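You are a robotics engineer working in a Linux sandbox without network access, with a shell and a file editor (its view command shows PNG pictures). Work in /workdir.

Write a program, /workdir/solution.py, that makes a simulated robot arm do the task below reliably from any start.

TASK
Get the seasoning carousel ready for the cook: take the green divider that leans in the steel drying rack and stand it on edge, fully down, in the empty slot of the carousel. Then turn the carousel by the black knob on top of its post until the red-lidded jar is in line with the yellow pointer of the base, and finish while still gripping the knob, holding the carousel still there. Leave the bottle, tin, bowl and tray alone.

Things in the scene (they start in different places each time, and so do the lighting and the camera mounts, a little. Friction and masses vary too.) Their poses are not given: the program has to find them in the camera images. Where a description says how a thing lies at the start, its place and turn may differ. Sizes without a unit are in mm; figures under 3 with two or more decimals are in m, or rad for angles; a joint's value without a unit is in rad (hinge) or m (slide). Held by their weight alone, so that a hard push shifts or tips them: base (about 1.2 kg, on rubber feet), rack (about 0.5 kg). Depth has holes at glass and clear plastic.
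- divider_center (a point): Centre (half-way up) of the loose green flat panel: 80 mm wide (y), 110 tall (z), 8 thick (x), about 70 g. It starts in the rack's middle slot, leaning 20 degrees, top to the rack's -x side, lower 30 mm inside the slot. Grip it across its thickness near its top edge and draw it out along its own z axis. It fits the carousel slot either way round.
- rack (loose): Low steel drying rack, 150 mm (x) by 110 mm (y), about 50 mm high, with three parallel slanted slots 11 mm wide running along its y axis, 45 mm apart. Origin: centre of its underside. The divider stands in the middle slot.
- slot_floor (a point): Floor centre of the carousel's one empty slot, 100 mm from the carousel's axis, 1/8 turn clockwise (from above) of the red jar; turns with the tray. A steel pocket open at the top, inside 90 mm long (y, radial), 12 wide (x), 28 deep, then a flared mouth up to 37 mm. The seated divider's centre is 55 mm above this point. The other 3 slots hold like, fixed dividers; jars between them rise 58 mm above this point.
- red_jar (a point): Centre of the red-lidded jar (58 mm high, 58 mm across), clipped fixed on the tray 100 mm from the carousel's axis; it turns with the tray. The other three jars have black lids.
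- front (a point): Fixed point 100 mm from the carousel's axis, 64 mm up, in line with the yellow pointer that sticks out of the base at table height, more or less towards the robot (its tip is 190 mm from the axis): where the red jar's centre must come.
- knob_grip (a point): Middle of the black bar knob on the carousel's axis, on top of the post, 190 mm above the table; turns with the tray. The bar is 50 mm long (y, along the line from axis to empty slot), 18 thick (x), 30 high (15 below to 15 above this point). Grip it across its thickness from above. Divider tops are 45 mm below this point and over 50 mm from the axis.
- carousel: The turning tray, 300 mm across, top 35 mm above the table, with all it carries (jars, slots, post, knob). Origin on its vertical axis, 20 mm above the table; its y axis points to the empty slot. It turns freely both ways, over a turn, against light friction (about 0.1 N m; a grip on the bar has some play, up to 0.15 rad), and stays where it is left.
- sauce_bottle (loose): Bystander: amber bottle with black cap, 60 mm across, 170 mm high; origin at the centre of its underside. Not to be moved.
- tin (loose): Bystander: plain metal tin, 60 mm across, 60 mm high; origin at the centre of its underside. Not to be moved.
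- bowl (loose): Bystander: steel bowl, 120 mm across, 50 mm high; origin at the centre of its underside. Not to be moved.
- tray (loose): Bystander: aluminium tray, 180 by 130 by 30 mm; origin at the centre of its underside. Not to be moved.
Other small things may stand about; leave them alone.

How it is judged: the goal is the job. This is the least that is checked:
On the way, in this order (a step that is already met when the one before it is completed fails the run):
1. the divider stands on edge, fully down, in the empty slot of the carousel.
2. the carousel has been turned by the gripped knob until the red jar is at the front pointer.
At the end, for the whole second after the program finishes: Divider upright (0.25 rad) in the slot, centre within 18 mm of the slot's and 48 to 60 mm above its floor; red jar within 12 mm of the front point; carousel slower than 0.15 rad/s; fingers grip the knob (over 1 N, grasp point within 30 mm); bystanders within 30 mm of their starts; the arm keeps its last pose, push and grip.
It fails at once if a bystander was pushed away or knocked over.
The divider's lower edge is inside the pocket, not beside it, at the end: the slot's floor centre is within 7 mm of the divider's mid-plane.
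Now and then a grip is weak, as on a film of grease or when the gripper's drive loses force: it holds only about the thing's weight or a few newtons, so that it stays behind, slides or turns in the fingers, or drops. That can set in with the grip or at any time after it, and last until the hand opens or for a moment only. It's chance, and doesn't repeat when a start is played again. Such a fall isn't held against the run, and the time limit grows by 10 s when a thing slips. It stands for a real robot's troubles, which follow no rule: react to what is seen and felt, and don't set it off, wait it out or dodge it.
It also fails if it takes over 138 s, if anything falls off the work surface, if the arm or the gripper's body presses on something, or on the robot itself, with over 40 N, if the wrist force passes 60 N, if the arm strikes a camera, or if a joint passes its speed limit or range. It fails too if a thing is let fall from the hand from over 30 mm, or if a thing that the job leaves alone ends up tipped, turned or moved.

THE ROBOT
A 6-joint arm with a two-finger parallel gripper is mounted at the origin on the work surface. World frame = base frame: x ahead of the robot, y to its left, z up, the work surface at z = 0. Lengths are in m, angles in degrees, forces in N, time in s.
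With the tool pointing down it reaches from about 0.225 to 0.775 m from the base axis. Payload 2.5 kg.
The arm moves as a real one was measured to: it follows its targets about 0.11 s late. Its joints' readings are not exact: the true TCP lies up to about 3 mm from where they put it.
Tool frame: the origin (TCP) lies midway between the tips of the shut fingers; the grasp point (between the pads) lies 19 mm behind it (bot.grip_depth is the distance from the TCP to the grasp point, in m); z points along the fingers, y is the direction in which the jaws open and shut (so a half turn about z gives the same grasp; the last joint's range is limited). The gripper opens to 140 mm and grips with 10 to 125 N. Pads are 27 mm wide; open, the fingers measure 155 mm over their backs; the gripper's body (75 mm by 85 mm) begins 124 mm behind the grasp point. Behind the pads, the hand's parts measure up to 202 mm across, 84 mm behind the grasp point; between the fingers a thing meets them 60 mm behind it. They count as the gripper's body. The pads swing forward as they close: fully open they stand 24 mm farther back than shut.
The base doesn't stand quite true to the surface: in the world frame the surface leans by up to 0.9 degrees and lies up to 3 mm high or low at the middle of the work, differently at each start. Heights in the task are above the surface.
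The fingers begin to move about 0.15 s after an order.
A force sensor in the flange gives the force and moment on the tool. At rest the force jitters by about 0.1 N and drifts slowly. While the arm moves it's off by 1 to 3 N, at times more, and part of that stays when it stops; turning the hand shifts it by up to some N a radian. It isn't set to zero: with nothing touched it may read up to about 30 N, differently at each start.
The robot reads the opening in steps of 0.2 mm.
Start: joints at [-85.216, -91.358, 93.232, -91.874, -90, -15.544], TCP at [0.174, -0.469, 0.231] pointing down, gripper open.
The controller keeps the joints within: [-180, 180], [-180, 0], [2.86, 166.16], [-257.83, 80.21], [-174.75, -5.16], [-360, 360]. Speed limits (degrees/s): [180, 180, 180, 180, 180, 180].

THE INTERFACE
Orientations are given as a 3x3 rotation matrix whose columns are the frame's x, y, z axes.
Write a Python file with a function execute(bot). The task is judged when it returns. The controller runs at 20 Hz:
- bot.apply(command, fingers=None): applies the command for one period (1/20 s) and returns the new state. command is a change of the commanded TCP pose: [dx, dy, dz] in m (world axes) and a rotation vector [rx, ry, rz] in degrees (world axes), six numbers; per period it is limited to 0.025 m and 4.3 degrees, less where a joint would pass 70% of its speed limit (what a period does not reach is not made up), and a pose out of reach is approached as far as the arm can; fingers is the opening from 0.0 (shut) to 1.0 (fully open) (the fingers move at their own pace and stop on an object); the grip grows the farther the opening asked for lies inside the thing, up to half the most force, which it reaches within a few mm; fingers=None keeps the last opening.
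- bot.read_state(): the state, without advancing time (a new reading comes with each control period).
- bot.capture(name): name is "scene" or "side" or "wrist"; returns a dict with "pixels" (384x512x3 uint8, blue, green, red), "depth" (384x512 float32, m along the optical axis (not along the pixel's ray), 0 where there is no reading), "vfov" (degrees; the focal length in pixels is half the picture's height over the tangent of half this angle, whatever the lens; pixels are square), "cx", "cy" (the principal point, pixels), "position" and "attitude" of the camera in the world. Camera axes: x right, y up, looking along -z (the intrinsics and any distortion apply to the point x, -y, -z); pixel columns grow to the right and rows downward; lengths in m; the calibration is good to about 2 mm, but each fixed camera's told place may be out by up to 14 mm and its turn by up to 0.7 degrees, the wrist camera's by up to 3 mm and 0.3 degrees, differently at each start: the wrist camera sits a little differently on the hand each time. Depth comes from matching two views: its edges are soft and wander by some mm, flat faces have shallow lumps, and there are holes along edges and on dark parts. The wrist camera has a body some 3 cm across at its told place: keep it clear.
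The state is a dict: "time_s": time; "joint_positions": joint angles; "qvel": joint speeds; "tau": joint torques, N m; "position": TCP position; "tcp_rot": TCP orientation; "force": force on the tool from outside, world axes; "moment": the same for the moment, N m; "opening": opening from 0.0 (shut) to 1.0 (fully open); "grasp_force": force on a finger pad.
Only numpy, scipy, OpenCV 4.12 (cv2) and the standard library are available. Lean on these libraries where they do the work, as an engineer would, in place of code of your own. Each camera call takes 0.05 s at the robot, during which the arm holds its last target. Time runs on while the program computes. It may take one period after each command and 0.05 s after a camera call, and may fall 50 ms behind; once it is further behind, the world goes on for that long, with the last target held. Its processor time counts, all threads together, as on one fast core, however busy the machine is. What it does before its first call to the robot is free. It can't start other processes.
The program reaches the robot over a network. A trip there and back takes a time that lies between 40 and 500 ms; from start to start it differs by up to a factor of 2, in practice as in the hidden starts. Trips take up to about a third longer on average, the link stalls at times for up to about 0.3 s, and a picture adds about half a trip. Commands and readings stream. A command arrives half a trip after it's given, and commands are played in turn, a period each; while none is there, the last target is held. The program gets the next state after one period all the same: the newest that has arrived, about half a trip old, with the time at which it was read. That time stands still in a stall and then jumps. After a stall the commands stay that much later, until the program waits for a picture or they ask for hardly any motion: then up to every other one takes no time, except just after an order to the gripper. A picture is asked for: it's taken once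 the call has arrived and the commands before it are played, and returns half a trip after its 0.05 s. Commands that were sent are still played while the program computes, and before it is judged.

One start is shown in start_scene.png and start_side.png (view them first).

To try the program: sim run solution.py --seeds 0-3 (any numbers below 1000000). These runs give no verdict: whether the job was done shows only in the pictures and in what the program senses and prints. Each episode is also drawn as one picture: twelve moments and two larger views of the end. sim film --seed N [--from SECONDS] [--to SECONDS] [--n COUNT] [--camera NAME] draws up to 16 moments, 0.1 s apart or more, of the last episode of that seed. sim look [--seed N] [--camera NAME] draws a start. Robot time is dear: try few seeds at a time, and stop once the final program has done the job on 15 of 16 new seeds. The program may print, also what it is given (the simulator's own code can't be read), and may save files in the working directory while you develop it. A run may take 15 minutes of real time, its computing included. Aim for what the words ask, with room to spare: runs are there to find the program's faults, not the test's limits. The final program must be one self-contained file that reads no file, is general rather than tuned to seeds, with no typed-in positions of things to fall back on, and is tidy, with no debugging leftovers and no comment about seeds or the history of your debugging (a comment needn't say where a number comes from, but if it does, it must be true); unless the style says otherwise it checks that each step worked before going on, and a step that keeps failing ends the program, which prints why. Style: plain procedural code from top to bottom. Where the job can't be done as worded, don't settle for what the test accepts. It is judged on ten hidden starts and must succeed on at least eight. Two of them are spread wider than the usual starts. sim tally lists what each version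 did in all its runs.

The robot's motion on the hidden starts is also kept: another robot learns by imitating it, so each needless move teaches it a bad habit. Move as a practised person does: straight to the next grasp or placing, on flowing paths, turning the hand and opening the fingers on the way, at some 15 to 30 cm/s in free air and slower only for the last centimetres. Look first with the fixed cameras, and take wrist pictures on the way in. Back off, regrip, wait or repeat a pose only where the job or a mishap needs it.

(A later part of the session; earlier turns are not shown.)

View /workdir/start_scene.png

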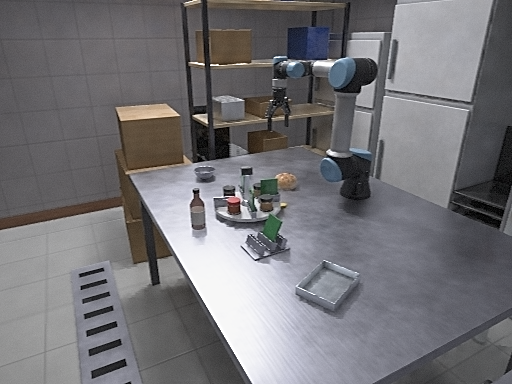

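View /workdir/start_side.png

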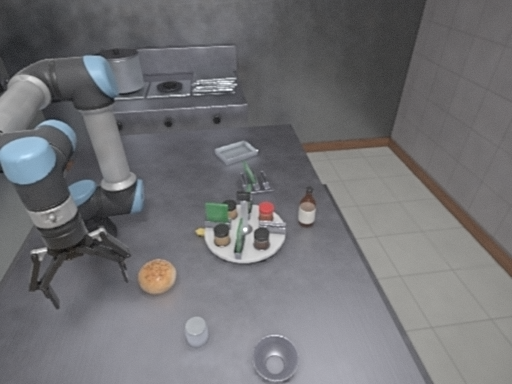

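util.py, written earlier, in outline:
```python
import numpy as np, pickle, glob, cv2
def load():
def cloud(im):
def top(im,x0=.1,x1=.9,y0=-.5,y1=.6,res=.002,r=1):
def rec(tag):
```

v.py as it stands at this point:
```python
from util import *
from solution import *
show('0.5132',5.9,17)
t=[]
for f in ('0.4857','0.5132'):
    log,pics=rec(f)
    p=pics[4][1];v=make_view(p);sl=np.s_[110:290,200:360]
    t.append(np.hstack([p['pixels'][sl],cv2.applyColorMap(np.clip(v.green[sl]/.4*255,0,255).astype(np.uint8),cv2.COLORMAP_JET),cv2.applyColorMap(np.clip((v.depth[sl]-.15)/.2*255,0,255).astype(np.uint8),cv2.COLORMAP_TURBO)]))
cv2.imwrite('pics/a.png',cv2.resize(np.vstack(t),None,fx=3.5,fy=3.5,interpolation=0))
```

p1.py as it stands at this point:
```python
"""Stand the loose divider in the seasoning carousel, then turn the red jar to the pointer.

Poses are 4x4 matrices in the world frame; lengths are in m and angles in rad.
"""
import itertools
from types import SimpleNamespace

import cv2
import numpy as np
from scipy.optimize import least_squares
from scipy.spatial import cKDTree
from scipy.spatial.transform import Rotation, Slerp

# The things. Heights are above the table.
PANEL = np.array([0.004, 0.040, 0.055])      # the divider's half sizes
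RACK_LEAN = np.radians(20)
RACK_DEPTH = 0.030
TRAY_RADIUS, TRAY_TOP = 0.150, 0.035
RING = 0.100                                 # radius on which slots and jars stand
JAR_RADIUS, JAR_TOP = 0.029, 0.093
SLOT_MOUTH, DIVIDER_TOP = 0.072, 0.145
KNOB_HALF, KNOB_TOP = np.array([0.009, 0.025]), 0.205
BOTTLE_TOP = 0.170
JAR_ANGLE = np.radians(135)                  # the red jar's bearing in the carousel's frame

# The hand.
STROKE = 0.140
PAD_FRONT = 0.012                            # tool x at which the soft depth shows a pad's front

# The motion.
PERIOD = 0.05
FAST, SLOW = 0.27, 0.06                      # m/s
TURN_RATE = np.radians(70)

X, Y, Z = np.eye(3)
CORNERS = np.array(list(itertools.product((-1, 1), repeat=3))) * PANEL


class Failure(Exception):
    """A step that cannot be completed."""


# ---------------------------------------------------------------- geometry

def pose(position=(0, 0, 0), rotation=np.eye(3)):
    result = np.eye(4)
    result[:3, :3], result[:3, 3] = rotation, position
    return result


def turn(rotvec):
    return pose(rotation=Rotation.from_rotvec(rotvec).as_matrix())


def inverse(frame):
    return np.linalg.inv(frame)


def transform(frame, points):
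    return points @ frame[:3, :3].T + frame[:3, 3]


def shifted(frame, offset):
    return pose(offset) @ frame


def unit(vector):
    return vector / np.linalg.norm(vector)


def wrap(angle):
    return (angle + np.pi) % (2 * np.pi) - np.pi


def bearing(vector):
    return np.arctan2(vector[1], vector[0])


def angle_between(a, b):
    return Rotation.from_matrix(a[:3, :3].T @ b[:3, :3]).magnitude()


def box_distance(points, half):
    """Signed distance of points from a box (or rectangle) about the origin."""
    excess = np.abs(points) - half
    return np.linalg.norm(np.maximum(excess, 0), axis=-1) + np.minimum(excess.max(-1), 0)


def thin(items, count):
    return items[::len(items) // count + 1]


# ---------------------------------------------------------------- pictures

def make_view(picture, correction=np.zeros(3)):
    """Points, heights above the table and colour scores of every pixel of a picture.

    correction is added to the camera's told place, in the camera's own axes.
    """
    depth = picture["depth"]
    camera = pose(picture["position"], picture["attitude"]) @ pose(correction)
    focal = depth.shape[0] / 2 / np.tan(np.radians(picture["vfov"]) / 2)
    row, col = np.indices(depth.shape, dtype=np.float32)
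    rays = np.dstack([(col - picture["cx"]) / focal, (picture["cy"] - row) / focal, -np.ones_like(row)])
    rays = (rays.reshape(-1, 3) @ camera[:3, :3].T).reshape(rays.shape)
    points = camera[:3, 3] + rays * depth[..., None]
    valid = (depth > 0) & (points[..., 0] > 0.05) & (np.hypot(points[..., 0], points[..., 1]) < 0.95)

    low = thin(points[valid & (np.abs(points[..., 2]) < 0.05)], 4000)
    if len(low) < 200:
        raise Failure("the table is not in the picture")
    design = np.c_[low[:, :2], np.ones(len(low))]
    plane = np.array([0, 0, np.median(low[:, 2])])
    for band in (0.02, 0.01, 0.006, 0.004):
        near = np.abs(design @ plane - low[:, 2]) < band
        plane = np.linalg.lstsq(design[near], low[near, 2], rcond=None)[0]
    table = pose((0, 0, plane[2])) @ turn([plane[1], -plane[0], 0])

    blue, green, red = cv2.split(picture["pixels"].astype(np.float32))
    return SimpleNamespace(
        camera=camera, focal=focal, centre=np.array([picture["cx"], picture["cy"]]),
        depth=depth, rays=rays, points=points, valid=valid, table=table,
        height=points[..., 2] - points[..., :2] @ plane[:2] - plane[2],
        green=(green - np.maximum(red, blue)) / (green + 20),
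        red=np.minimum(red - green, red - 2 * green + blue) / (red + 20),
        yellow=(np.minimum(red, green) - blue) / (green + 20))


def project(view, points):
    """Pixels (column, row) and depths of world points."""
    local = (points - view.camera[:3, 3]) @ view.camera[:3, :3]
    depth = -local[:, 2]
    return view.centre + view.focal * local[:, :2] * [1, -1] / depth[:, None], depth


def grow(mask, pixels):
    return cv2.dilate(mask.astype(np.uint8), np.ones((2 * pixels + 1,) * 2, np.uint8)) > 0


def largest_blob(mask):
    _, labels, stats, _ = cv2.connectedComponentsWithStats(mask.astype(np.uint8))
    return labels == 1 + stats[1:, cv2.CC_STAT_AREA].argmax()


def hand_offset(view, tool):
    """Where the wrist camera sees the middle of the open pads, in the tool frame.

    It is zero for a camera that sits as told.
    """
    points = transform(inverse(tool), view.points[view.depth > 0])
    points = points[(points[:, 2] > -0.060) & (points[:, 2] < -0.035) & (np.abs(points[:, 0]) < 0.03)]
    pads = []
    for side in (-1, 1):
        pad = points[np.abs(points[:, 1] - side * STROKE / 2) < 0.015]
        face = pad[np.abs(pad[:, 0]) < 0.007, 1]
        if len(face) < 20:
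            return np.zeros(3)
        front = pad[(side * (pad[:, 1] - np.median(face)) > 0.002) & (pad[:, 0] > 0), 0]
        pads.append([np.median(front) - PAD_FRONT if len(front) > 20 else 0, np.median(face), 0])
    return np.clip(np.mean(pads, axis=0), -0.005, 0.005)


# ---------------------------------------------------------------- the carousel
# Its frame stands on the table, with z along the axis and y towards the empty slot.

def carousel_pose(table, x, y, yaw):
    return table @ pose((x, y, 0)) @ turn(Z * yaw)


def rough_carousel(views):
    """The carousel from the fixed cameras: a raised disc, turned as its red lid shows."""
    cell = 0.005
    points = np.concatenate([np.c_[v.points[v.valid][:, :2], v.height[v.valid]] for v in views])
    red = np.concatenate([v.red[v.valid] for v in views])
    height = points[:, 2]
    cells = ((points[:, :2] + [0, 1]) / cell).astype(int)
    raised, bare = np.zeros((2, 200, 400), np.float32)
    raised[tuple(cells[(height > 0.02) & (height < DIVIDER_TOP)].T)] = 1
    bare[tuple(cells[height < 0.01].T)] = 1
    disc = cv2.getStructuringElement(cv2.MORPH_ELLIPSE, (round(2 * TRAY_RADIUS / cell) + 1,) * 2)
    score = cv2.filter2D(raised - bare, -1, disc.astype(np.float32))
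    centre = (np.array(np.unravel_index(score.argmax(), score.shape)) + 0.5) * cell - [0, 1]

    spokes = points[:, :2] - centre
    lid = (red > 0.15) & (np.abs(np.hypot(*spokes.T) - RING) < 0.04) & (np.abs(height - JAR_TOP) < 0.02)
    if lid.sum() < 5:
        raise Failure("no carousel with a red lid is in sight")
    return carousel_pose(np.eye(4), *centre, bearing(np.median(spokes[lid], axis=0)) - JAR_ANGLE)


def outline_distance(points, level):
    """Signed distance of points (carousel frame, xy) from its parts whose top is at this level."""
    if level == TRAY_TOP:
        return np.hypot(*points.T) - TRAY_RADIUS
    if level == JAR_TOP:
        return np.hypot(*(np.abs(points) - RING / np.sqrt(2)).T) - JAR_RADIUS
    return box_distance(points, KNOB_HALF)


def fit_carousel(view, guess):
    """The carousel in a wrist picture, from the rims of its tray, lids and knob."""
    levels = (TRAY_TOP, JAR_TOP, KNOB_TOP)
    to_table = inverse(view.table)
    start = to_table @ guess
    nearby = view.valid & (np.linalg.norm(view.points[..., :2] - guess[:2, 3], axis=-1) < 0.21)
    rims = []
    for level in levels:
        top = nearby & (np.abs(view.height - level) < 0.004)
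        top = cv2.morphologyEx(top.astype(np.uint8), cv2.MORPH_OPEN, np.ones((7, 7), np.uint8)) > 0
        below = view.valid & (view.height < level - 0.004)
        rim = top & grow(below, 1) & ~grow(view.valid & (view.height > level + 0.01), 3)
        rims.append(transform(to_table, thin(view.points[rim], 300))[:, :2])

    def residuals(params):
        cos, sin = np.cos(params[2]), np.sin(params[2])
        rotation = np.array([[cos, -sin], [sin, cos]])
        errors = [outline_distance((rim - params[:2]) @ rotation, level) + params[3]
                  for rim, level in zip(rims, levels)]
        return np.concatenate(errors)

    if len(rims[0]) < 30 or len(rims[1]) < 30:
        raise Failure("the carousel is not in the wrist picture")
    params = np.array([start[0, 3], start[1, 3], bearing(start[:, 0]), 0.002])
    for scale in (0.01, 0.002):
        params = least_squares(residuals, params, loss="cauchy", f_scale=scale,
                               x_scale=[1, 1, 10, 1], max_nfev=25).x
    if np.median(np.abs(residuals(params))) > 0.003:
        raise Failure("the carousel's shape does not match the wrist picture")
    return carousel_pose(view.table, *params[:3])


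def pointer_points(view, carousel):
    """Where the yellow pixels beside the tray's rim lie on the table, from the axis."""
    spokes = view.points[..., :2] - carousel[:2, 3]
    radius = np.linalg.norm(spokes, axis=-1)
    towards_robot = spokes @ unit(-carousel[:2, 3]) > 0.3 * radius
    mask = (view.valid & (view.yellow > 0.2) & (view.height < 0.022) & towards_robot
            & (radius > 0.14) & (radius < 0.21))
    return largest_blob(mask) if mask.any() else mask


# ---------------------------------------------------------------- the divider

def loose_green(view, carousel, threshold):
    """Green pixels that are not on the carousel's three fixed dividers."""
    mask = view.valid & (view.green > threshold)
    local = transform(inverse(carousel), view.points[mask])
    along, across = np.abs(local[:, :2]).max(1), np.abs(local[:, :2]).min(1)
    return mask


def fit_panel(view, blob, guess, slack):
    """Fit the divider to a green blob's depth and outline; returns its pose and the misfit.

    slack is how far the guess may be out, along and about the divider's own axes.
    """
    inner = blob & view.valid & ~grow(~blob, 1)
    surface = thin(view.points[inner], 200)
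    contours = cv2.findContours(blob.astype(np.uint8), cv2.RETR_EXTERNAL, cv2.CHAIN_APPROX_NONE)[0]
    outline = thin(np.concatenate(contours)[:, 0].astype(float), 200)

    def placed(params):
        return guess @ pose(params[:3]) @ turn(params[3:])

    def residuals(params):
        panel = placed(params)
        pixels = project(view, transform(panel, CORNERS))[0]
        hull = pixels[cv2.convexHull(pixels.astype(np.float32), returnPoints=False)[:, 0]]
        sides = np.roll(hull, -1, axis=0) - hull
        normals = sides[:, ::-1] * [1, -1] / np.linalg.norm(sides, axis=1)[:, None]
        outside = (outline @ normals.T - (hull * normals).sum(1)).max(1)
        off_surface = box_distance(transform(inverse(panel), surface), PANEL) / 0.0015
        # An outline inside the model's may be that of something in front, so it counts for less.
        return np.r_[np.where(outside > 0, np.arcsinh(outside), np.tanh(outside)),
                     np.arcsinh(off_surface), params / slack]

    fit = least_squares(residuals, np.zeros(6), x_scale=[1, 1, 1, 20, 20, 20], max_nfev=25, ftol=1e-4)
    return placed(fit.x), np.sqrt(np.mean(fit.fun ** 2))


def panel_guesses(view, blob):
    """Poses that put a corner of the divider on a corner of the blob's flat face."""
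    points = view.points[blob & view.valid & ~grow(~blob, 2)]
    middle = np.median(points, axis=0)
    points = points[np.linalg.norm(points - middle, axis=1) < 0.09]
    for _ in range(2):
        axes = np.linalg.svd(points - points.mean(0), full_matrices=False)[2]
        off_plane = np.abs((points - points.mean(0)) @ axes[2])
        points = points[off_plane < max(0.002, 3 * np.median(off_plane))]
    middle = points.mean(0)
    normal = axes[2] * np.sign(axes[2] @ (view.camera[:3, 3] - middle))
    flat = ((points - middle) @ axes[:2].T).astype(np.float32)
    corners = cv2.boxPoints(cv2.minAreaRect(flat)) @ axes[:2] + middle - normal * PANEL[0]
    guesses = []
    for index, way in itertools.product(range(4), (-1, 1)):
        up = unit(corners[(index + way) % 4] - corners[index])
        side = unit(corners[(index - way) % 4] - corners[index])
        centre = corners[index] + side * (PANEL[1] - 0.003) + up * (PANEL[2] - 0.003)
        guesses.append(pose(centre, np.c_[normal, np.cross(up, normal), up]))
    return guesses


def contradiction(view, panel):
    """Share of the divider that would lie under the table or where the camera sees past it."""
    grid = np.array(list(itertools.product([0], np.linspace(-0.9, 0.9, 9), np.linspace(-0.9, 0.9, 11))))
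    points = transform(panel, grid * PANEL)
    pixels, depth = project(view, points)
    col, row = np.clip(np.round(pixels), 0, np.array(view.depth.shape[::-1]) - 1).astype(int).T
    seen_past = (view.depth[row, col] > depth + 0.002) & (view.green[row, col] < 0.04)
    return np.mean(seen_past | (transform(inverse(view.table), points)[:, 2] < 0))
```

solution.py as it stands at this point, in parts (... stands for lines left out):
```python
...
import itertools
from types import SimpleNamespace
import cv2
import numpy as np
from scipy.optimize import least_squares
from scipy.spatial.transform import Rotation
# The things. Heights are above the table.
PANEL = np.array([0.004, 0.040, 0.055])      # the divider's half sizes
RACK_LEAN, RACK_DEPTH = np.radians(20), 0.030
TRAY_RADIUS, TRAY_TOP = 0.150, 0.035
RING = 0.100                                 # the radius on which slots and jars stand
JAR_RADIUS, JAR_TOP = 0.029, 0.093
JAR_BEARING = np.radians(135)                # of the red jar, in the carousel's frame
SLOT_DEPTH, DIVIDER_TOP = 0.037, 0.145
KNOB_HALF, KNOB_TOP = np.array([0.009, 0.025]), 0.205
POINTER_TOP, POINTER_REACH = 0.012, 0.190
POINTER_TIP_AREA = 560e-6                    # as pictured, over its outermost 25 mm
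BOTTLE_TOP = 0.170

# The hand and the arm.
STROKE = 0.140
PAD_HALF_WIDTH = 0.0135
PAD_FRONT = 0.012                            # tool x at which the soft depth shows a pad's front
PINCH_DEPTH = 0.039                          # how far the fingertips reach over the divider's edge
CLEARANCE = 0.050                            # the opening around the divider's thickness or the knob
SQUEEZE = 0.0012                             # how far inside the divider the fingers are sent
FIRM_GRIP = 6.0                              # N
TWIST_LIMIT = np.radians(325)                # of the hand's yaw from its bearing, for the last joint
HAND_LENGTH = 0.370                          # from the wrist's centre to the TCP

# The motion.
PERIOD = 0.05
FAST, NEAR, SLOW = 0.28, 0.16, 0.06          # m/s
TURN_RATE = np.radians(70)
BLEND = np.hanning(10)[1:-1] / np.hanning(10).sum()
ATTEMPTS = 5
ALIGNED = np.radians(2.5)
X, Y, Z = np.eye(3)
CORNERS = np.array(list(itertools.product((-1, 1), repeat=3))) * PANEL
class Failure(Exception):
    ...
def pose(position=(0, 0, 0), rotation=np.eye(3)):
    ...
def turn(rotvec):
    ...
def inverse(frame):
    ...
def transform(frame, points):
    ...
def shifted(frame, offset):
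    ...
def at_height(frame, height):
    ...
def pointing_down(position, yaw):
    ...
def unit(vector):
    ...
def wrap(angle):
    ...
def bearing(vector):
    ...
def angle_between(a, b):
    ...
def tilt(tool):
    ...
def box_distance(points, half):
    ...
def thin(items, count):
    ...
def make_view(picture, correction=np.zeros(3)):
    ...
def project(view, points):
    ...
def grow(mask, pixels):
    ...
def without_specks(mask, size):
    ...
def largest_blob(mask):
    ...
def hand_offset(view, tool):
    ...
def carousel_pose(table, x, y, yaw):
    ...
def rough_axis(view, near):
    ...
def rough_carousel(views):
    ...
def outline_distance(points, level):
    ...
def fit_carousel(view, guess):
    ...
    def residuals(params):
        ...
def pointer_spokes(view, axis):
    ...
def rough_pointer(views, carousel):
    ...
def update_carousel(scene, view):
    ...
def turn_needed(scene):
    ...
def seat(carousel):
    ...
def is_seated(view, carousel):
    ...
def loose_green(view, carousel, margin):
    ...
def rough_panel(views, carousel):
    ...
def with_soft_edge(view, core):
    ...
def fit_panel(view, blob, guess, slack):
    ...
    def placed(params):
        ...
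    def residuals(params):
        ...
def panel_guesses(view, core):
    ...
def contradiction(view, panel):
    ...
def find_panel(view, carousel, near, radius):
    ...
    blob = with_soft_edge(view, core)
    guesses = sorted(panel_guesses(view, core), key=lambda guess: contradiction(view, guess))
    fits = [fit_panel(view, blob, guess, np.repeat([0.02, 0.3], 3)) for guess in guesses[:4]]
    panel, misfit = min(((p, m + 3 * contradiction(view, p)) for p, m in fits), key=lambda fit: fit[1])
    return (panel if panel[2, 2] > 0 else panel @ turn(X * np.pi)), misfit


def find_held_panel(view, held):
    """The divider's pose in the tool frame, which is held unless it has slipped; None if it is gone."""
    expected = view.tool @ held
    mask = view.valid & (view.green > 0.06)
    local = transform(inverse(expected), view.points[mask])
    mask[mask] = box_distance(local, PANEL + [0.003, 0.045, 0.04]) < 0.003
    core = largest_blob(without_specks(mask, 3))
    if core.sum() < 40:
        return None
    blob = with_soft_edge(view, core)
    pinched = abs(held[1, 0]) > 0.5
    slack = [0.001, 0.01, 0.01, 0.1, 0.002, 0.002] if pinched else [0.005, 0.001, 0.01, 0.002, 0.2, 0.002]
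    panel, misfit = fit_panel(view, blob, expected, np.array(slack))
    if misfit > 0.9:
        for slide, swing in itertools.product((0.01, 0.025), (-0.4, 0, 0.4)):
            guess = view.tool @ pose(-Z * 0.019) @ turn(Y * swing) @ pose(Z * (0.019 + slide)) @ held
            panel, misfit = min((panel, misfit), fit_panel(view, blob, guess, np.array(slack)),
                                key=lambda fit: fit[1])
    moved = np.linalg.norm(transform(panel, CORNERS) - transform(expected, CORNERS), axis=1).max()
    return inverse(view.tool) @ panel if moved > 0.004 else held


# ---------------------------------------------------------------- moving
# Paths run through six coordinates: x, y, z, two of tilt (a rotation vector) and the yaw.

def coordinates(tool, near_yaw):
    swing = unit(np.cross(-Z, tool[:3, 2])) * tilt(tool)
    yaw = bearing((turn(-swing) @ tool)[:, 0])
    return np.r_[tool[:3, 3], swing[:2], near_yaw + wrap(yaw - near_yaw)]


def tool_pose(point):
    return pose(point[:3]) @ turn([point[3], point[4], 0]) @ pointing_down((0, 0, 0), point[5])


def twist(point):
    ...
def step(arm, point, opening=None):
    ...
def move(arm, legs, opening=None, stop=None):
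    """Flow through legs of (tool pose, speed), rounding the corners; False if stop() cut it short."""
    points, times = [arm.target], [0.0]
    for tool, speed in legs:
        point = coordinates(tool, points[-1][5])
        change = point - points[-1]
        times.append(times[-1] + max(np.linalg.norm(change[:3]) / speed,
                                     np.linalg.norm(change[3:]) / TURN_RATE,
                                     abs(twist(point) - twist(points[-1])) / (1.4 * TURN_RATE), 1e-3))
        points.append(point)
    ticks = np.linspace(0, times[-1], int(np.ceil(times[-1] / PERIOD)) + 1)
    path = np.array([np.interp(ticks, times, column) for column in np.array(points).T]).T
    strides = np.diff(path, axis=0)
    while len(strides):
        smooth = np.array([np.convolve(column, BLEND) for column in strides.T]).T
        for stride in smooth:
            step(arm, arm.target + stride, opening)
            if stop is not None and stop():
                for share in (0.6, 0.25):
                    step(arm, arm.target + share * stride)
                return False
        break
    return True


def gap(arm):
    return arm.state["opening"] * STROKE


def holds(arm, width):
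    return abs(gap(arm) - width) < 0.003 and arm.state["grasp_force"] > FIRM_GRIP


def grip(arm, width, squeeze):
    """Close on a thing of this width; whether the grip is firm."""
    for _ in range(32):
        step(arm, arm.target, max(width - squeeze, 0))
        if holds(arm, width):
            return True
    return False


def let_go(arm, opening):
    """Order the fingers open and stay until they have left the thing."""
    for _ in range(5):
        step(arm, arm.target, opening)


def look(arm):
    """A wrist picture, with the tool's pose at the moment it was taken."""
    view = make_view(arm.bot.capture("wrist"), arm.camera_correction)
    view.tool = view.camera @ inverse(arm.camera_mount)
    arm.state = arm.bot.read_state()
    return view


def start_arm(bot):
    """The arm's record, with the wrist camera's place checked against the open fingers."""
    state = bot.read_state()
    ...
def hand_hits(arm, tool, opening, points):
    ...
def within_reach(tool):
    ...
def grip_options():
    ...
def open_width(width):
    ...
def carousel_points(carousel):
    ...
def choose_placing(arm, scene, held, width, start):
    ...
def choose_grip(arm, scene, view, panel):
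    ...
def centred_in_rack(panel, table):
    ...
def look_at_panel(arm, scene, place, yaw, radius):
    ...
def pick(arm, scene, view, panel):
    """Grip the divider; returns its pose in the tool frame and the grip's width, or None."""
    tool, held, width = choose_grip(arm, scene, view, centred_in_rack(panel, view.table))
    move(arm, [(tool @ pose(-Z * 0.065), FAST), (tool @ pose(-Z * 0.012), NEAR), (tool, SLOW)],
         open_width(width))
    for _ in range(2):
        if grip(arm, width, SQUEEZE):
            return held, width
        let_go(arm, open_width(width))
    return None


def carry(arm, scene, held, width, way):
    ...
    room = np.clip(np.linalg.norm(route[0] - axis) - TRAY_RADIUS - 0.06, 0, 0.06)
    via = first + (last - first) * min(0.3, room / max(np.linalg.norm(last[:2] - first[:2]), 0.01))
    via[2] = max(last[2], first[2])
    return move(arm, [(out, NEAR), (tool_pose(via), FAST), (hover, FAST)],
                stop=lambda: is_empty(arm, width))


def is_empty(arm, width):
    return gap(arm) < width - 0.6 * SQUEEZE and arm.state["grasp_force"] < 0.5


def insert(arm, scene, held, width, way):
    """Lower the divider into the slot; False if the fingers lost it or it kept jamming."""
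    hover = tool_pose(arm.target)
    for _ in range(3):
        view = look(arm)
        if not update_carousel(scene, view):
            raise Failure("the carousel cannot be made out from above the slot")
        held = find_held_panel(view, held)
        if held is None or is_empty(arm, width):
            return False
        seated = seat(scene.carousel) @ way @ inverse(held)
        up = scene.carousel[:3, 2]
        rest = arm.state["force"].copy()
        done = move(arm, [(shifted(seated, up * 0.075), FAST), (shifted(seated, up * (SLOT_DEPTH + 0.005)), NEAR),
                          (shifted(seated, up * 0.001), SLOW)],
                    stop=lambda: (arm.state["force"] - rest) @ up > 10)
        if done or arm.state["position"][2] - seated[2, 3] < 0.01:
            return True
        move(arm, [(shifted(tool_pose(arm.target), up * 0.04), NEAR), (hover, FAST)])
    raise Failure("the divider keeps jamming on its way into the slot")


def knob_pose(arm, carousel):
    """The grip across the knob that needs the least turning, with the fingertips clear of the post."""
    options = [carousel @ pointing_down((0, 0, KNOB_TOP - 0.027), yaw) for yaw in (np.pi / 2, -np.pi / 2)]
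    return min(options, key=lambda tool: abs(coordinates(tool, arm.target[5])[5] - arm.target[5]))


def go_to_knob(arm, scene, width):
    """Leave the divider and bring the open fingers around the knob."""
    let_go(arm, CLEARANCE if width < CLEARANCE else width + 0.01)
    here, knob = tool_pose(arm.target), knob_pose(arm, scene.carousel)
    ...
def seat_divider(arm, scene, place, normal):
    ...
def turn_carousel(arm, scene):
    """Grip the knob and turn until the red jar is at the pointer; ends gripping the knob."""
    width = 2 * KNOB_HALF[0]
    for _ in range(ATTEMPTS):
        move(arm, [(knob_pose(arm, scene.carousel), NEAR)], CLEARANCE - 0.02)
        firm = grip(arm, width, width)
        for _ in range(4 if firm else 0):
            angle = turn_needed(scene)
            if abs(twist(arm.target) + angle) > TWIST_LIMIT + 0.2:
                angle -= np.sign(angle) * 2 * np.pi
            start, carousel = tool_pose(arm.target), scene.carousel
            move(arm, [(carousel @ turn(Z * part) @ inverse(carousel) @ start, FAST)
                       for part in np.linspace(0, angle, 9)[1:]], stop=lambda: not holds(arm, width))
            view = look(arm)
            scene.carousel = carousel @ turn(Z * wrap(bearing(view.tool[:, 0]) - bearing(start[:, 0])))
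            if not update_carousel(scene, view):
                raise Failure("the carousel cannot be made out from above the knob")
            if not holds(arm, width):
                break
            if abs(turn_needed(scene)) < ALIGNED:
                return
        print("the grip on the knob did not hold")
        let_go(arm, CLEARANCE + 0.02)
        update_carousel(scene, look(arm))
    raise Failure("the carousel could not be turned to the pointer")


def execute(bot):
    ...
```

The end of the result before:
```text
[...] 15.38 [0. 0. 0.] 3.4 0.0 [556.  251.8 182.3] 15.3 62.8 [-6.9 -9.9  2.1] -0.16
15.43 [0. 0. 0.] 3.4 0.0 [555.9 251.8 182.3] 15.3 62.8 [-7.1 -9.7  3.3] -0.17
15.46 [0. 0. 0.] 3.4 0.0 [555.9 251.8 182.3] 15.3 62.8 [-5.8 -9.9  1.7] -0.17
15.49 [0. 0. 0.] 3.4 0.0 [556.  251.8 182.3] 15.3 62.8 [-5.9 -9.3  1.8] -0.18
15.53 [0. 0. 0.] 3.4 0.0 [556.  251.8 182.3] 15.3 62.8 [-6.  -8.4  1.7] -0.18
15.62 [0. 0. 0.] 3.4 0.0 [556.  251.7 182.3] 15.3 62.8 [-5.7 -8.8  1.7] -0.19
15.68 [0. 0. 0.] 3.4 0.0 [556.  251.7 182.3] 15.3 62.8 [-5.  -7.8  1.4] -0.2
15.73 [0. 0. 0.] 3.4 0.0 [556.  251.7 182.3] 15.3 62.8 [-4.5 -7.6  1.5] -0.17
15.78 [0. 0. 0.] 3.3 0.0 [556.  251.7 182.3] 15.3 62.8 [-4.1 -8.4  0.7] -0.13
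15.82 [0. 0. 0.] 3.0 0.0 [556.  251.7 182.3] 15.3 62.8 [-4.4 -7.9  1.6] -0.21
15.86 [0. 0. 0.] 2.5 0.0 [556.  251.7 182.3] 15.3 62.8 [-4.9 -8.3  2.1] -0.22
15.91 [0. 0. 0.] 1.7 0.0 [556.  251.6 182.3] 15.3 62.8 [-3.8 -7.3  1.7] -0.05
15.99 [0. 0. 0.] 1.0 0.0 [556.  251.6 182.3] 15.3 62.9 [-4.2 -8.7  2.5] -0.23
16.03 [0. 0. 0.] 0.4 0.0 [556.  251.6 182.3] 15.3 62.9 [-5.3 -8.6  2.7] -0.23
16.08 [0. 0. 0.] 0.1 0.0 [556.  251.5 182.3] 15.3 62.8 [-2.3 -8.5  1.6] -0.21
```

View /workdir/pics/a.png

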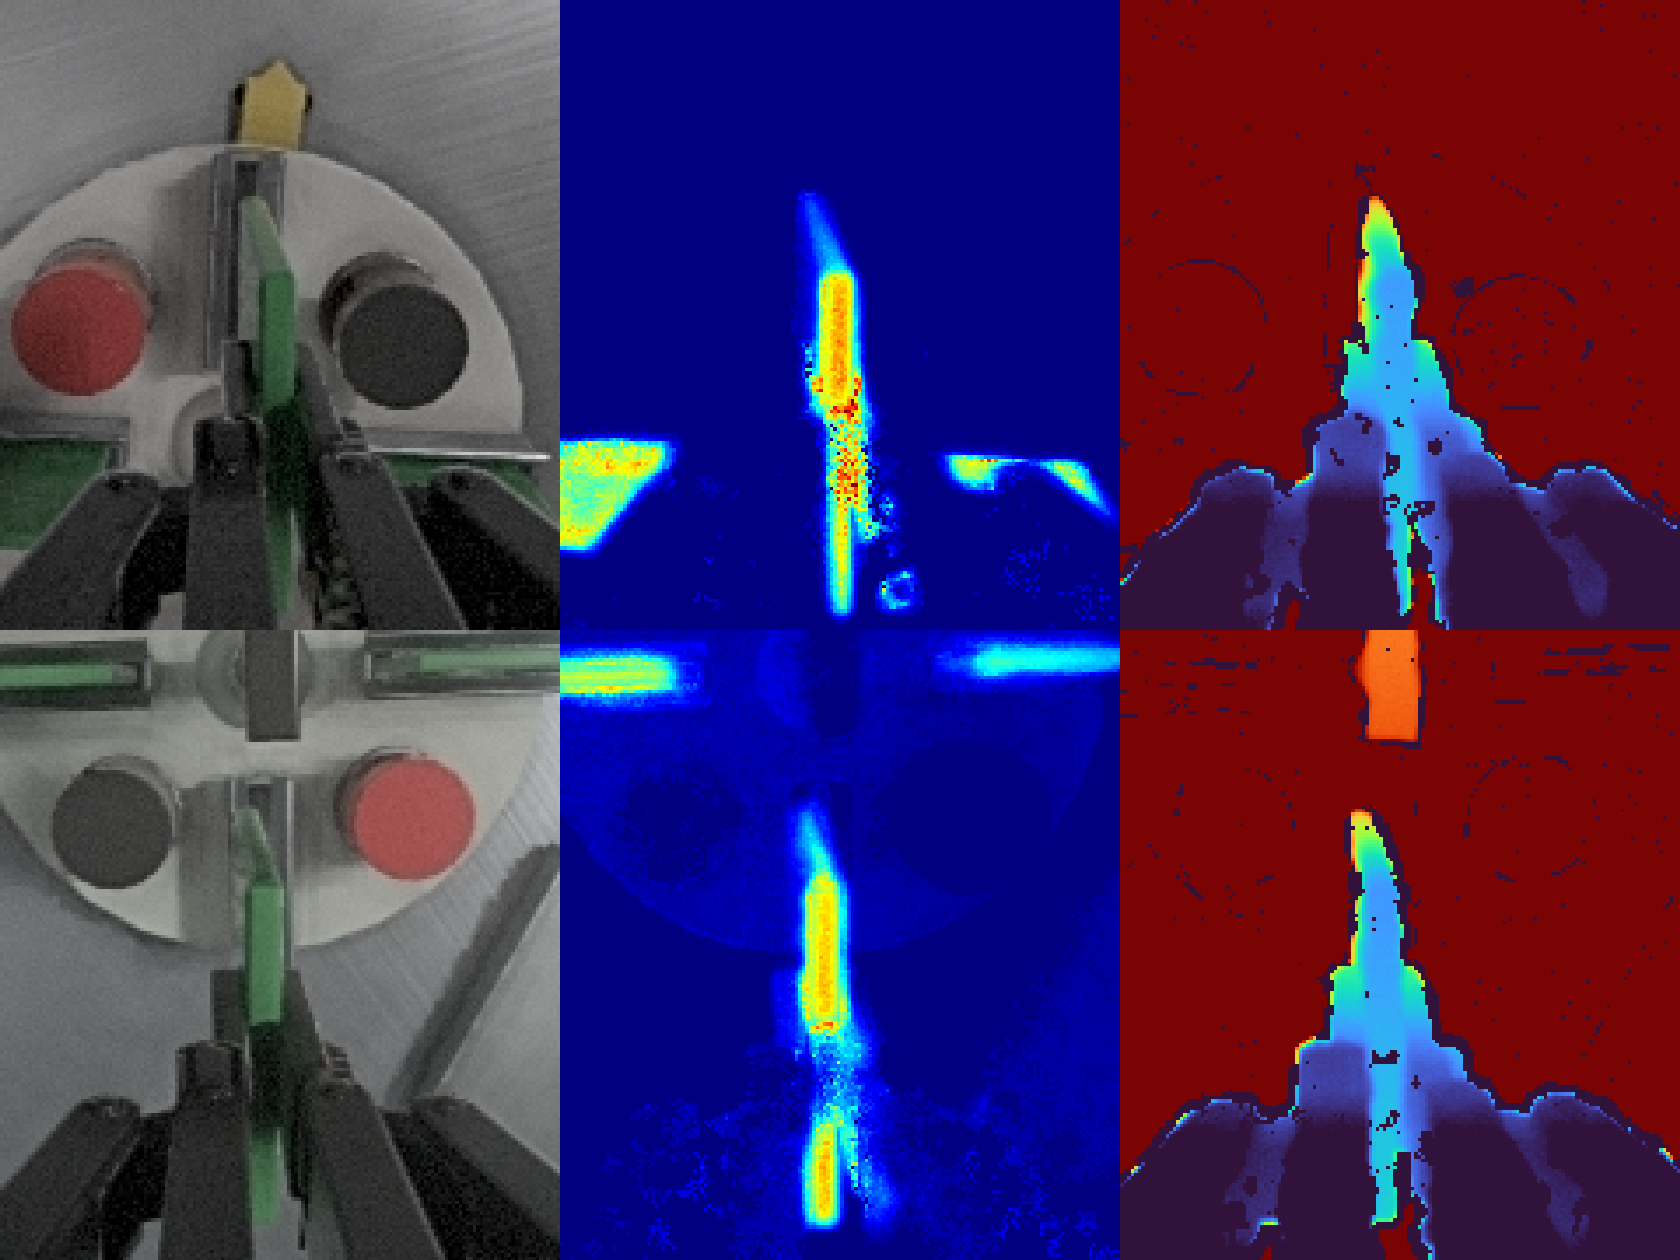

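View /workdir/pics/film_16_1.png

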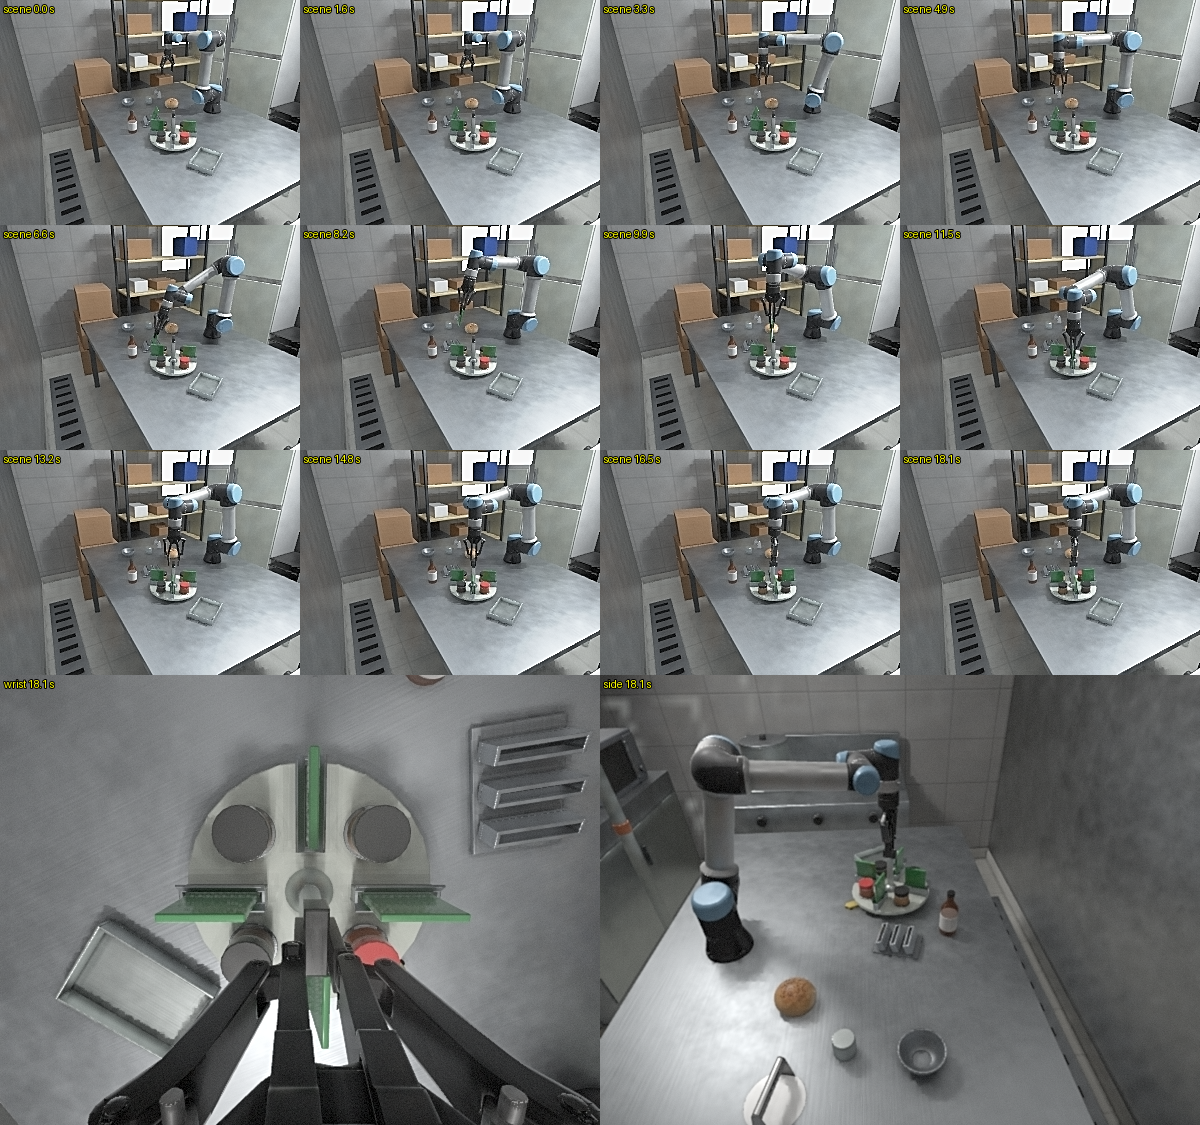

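```bash
cd /workdir; cat > v.py <<'E'
from util import *
from solution import *
class B:
    def __init__(s,p): s.p=p
    def read_state(s): return s.p[2]
    def capture(s,n): return s.p[1]
t=[]
for f in ('0.4857','0.5132'):
    log,pics=rec(f)
    arm=start_arm(B(pics[2]));arm.bot=B(pics[4]);v=look(arm)
    L=transform(inverse(v.tool),v.points);m=(v.depth>0)&(abs(L[...,1])<.0025)&(L[...,2]<.15)
    a=np.zeros((900,800,3),np.uint8)
    cv2.rectangle(a,(400-160,400-156),(400+160,400+284),(90,90,90))
    for p,g in zip(L[m],v.green[m]): cv2.circle(a,(int(400+p[0]*4000),int(400+p[2]*4000)),1,(0,255,0) if g>.15 else (0,255,255) if g>.04 else (0,0,255),-1)
    t.append(a)
cv2.imwrite('pics/a.png',np.hstack(t))
E
python3 v.py
```

View /workdir/pics/a.png

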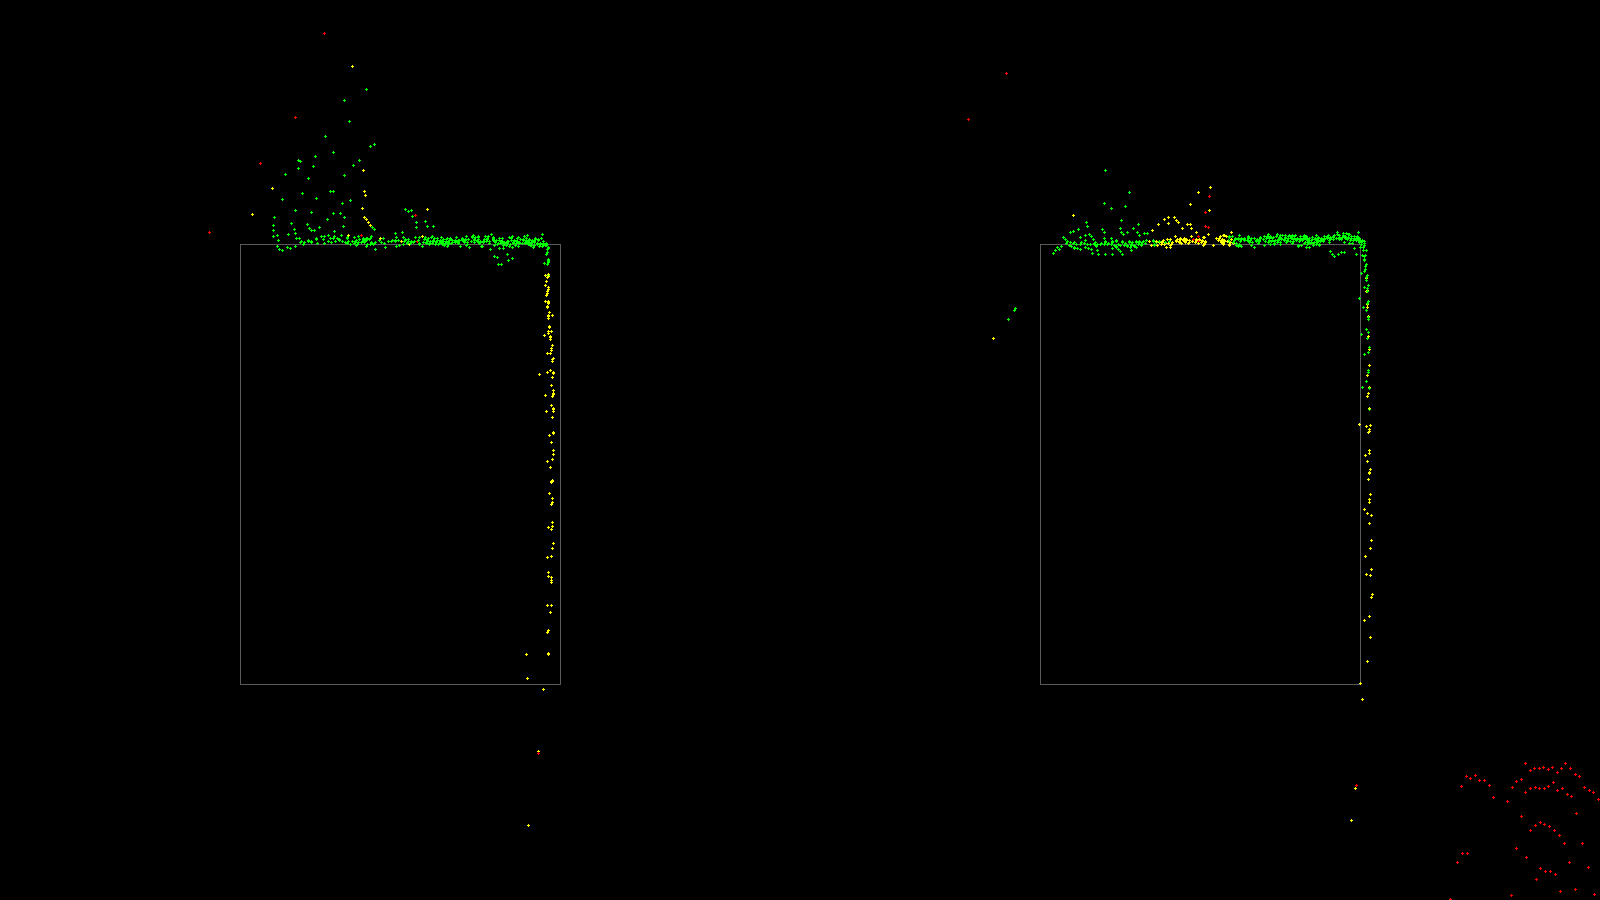

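```bash
cd /workdir; python3 - <<'E'
s=open('solution.py').read()
def between(a,b,new):
    global s
    i=s.index(a);j=s.index(b,i);s=s[:i]+new+s[j:]
def rep(a,b):
    global s
    assert s.count(a)==1,a;s=s.replace(a,b)
between('def find_held_panel','# ---------------------------------------------------------------- moving','''def find_held_panel(view, held):
    """Correct the divider's pose in the tool frame by its section in the jaws' mid-plane."""
    to_tool = inverse(view.tool)
    points = transform(to_tool, view.points[view.valid & (view.green > 0.04)])
    centred = np.abs(points[:, 1]) < 0.0025
    section = thin(points[centred & (np.linalg.norm(points, axis=1) < 0.11)], 300)
    if len(section) < 40:
        return held
    # Where a ray crosses the mid-plane well short of its reading, there is only air.
    eye, rays = transform(to_tool, view.camera[:3, 3]), view.rays[view.valid] @ view.tool[:3, :3]
    crossing = -eye[1] / np.maximum(rays[:, 1] * np.sign(-eye[1]), 1e-6) * np.sign(-eye[1])
    clear = view.depth[view.valid] > crossing + 0.02
    air = eye + rays[clear] * crossing[clear, None]
    air = thin(air[np.linalg.norm(air, axis=1) < 0.11], 600)

    def slipped(params):
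        """params: the slide along the tool's x and z, and the swing about the pads."""
        return pose((params[0], 0, params[1] - PAD_CENTRE)) @ turn(Y * params[2]) @ pose(Z * PAD_CENTRE) @ held

    def residuals(params):
        to_panel = inverse(slipped(params))
        errors = np.r_[box_distance(transform(to_panel, section), PANEL),
                       np.minimum(box_distance(transform(to_panel, air), PANEL), 0)] / 0.001
        return np.r_[np.sign(errors) * np.sqrt(np.log1p(errors ** 2)), params / [0.01, 0.02, 0.2]]

    fits = [least_squares(residuals, [0, slide, swing], x_scale=[1, 1, 20], max_nfev=15, ftol=1e-3)
            for slide, swing in ((0, 0), (0.02, 0), (0.01, -0.4), (0.01, 0.4))]
    return slipped(min(fits, key=lambda fit: fit.cost).x)


''')
rep('''PINCH_DEPTH = 0.039 ''','''PAD_CENTRE = 0.019                           # behind the TCP
PINCH_DEPTH = 0.039 ''')
rep("SQUEEZE = 0.0012                             # how far inside the divider the fingers are sent","SQUEEZE = 0.0012                             # a light grip, in which a jammed divider can slide")
between('    while len(strides):','def gap','''    for stride in np.array([np.convolve(column, BLEND) for column in strides.T]).T:
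        step(arm, arm.target + stride, opening)
        if stop is not None and stop():
            for share in (0.6, 0.25):
                step(arm, arm.target + share * stride)
            return False
    return True


''')
between('def holds','def look(','''def holds(arm, width):
    return -0.005 < gap(arm) - width < 0.003 and arm.state["grasp_force"] > FIRM_GRIP


def is_empty(arm, width):
    return gap(arm) < width - 0.6 * SQUEEZE and arm.state["grasp_force"] < 0.3


def grip(arm, tool, width, squeeze):
    """Close on a thing of this width while settling on a nearby tool pose; whether the grip is firm."""
    start, goal = arm.target, coordinates(tool, arm.target[5])
    for period in range(1, 33):
        step(arm, start + (goal - start) * min(period / 4, 1), width - squeeze)
        if period >= 4 and holds(arm, width):
            return True
    return False


def let_go(arm, opening):
    """Order the fingers open and stay until they start to leave the thing."""
    for _ in range(3):
        step(arm, arm.target, opening)


''')
between('def is_empty(arm, width):\n    return gap(arm) < width - 0.6 * SQUEEZE and arm.state["grasp_force"] < 0.5','def insert','')
between('    for _ in range(2):\n        if grip(','def carry','''    return (held, width) if grip(arm, tool, width, SQUEEZE) else None


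''')
between('def insert','def knob_pose','''def insert(arm, scene, held, width, way):
    """Lower the divider into the slot; False if it has left the fingers."""
    for _ in range(ATTEMPTS):
        view = look(arm)
        if is_empty(arm, width):
            return False
        if not update_carousel(scene, view):
            raise Failure("the carousel cannot be made out from above the slot")
        before, held = held, find_held_panel(view, held)
        if angle_between(before, held) > np.radians(10):
            print("the divider has turned in the fingers")
            way = choose_placing(arm, scene, held, width, arm.target)[1]
            move(arm, [(above_slot(scene, held, way, BOTTLE_TOP + 0.015), NEAR)])
            continue
        rest = arm.state["force"][2]
        seated = above_slot(scene, held, way, TRAY_TOP + 0.001)
        if move(arm, [(above_slot(scene, held, way, JAR_TOP + 0.02), FAST),
                      (above_slot(scene, held, way, SLOT_MOUTH + 0.005), NEAR), (seated, SLOW)],
                stop=lambda: arm.state["force"][2] - rest > 10):
            return True
        print("the divider met something on its way into the slot")
        move(arm, [(shifted(tool_pose(arm.target), Z * 0.07), NEAR),
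                   (above_slot(scene, held, way, BOTTLE_TOP + 0.015), FAST)])
    raise Failure("the divider does not go into the slot")


''')
between('def carry','def insert','''def above_slot(scene, held, way, height):
    """The tool pose that holds the divider upright over the slot, its lower edge at this height."""
    return seat(scene.carousel) @ pose(Z * (height - TRAY_TOP)) @ way @ inverse(held)


def carry(arm, scene, held, width, way):
    """Draw the divider out and bring it upright over the slot; False if it left the fingers."""
    here = tool_pose(arm.target)
    panel = here @ held
    out = shifted(here, 0.055 * (panel[:3, 2] if panel[2, 2] > 0.8 else Z))
    route = np.linspace(out[:2, 3], seat(scene.carousel)[:2, 3], 30)
    from_axis = np.linalg.norm(route - scene.carousel[:2, 3], axis=1)
    hover = above_slot(scene, held, way, KNOB_TOP + 0.025 if from_axis.min() < 0.085 else BOTTLE_TOP + 0.015)

    # Reach the carrying height before coming over the tray.
    first = coordinates(out, arm.target[5])
    last = coordinates(hover, first[5])
    room = np.clip(from_axis[0] - TRAY_RADIUS - 0.06, 0, 0.06)
    via = first + (last - first) * min(0.3, room / max(np.linalg.norm(last[:2] - first[:2]), 0.01))
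    via[2] = max(last[2], first[2])
    return move(arm, [(out, NEAR), (tool_pose(via), FAST), (hover, FAST)], stop=lambda: is_empty(arm, width))


''')
rep("SLOT_DEPTH, DIVIDER_TOP = 0.037, 0.145","SLOT_MOUTH, DIVIDER_TOP = 0.072, 0.145")
rep('''        move(arm, [(knob_pose(arm, scene.carousel), NEAR)], CLEARANCE - 0.02)
        firm = grip(arm, width, width)
''','''        knob, here = knob_pose(arm, scene.carousel), tool_pose(arm.target)
        if np.linalg.norm(knob[:3, 3] - here[:3, 3]) > 0.004 or angle_between(knob, here) > np.radians(3):
            move(arm, [(knob, NEAR)])
        firm = grip(arm, knob, width, width)
''')
open('solution.py','w').write(s)
E
cat > v.py <<'E'
from util import *
from solution import *
import time
class B:
    def __init__(s,p): s.p=p
    def read_state(s): return s.p[2]
    def capture(s,n): return s.p[1]
for f in ('0.4857','0.5132'):
    log,pics=rec(f)
    arm=start_arm(B(pics[2]));arm.bot=B(pics[4]);v=look(arm)
    held=inverse(next(grip_options())[0])
    for d in (np.eye(4),pose((0,0,-.025)),pose((.005,0,-.02))@turn(Y*.3)@pose(Z*.01),pose((0,0,-.02))@turn(Y*-.5)@pose(Z*.02)):
        t=time.time();r=find_held_panel(v,d@held);print((r[:3,3]*1e3).round(1),np.degrees(angle_between(r,held)).round(1),round(time.time()-t,3))
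E
python3 v.py; cat solution.py tail.py > dev.py
```

```text
[-2.5 -0.  15.2] 0.3 0.028
[-2.6 -0.  15.3] 0.1 0.032
[-2.5 -0.  15.3] 0.3 0.03
[-2.5 -0.  15.2] 0.3 0.038
[ 2.3 -0.  15.2] 1.1 0.023
[ 2.3 -0.  15.2] 1.0 0.031
[ 2.3 -0.  15.2] 1.1 0.029
[ 2.3 -0.  15.2] 1.0 0.033
```

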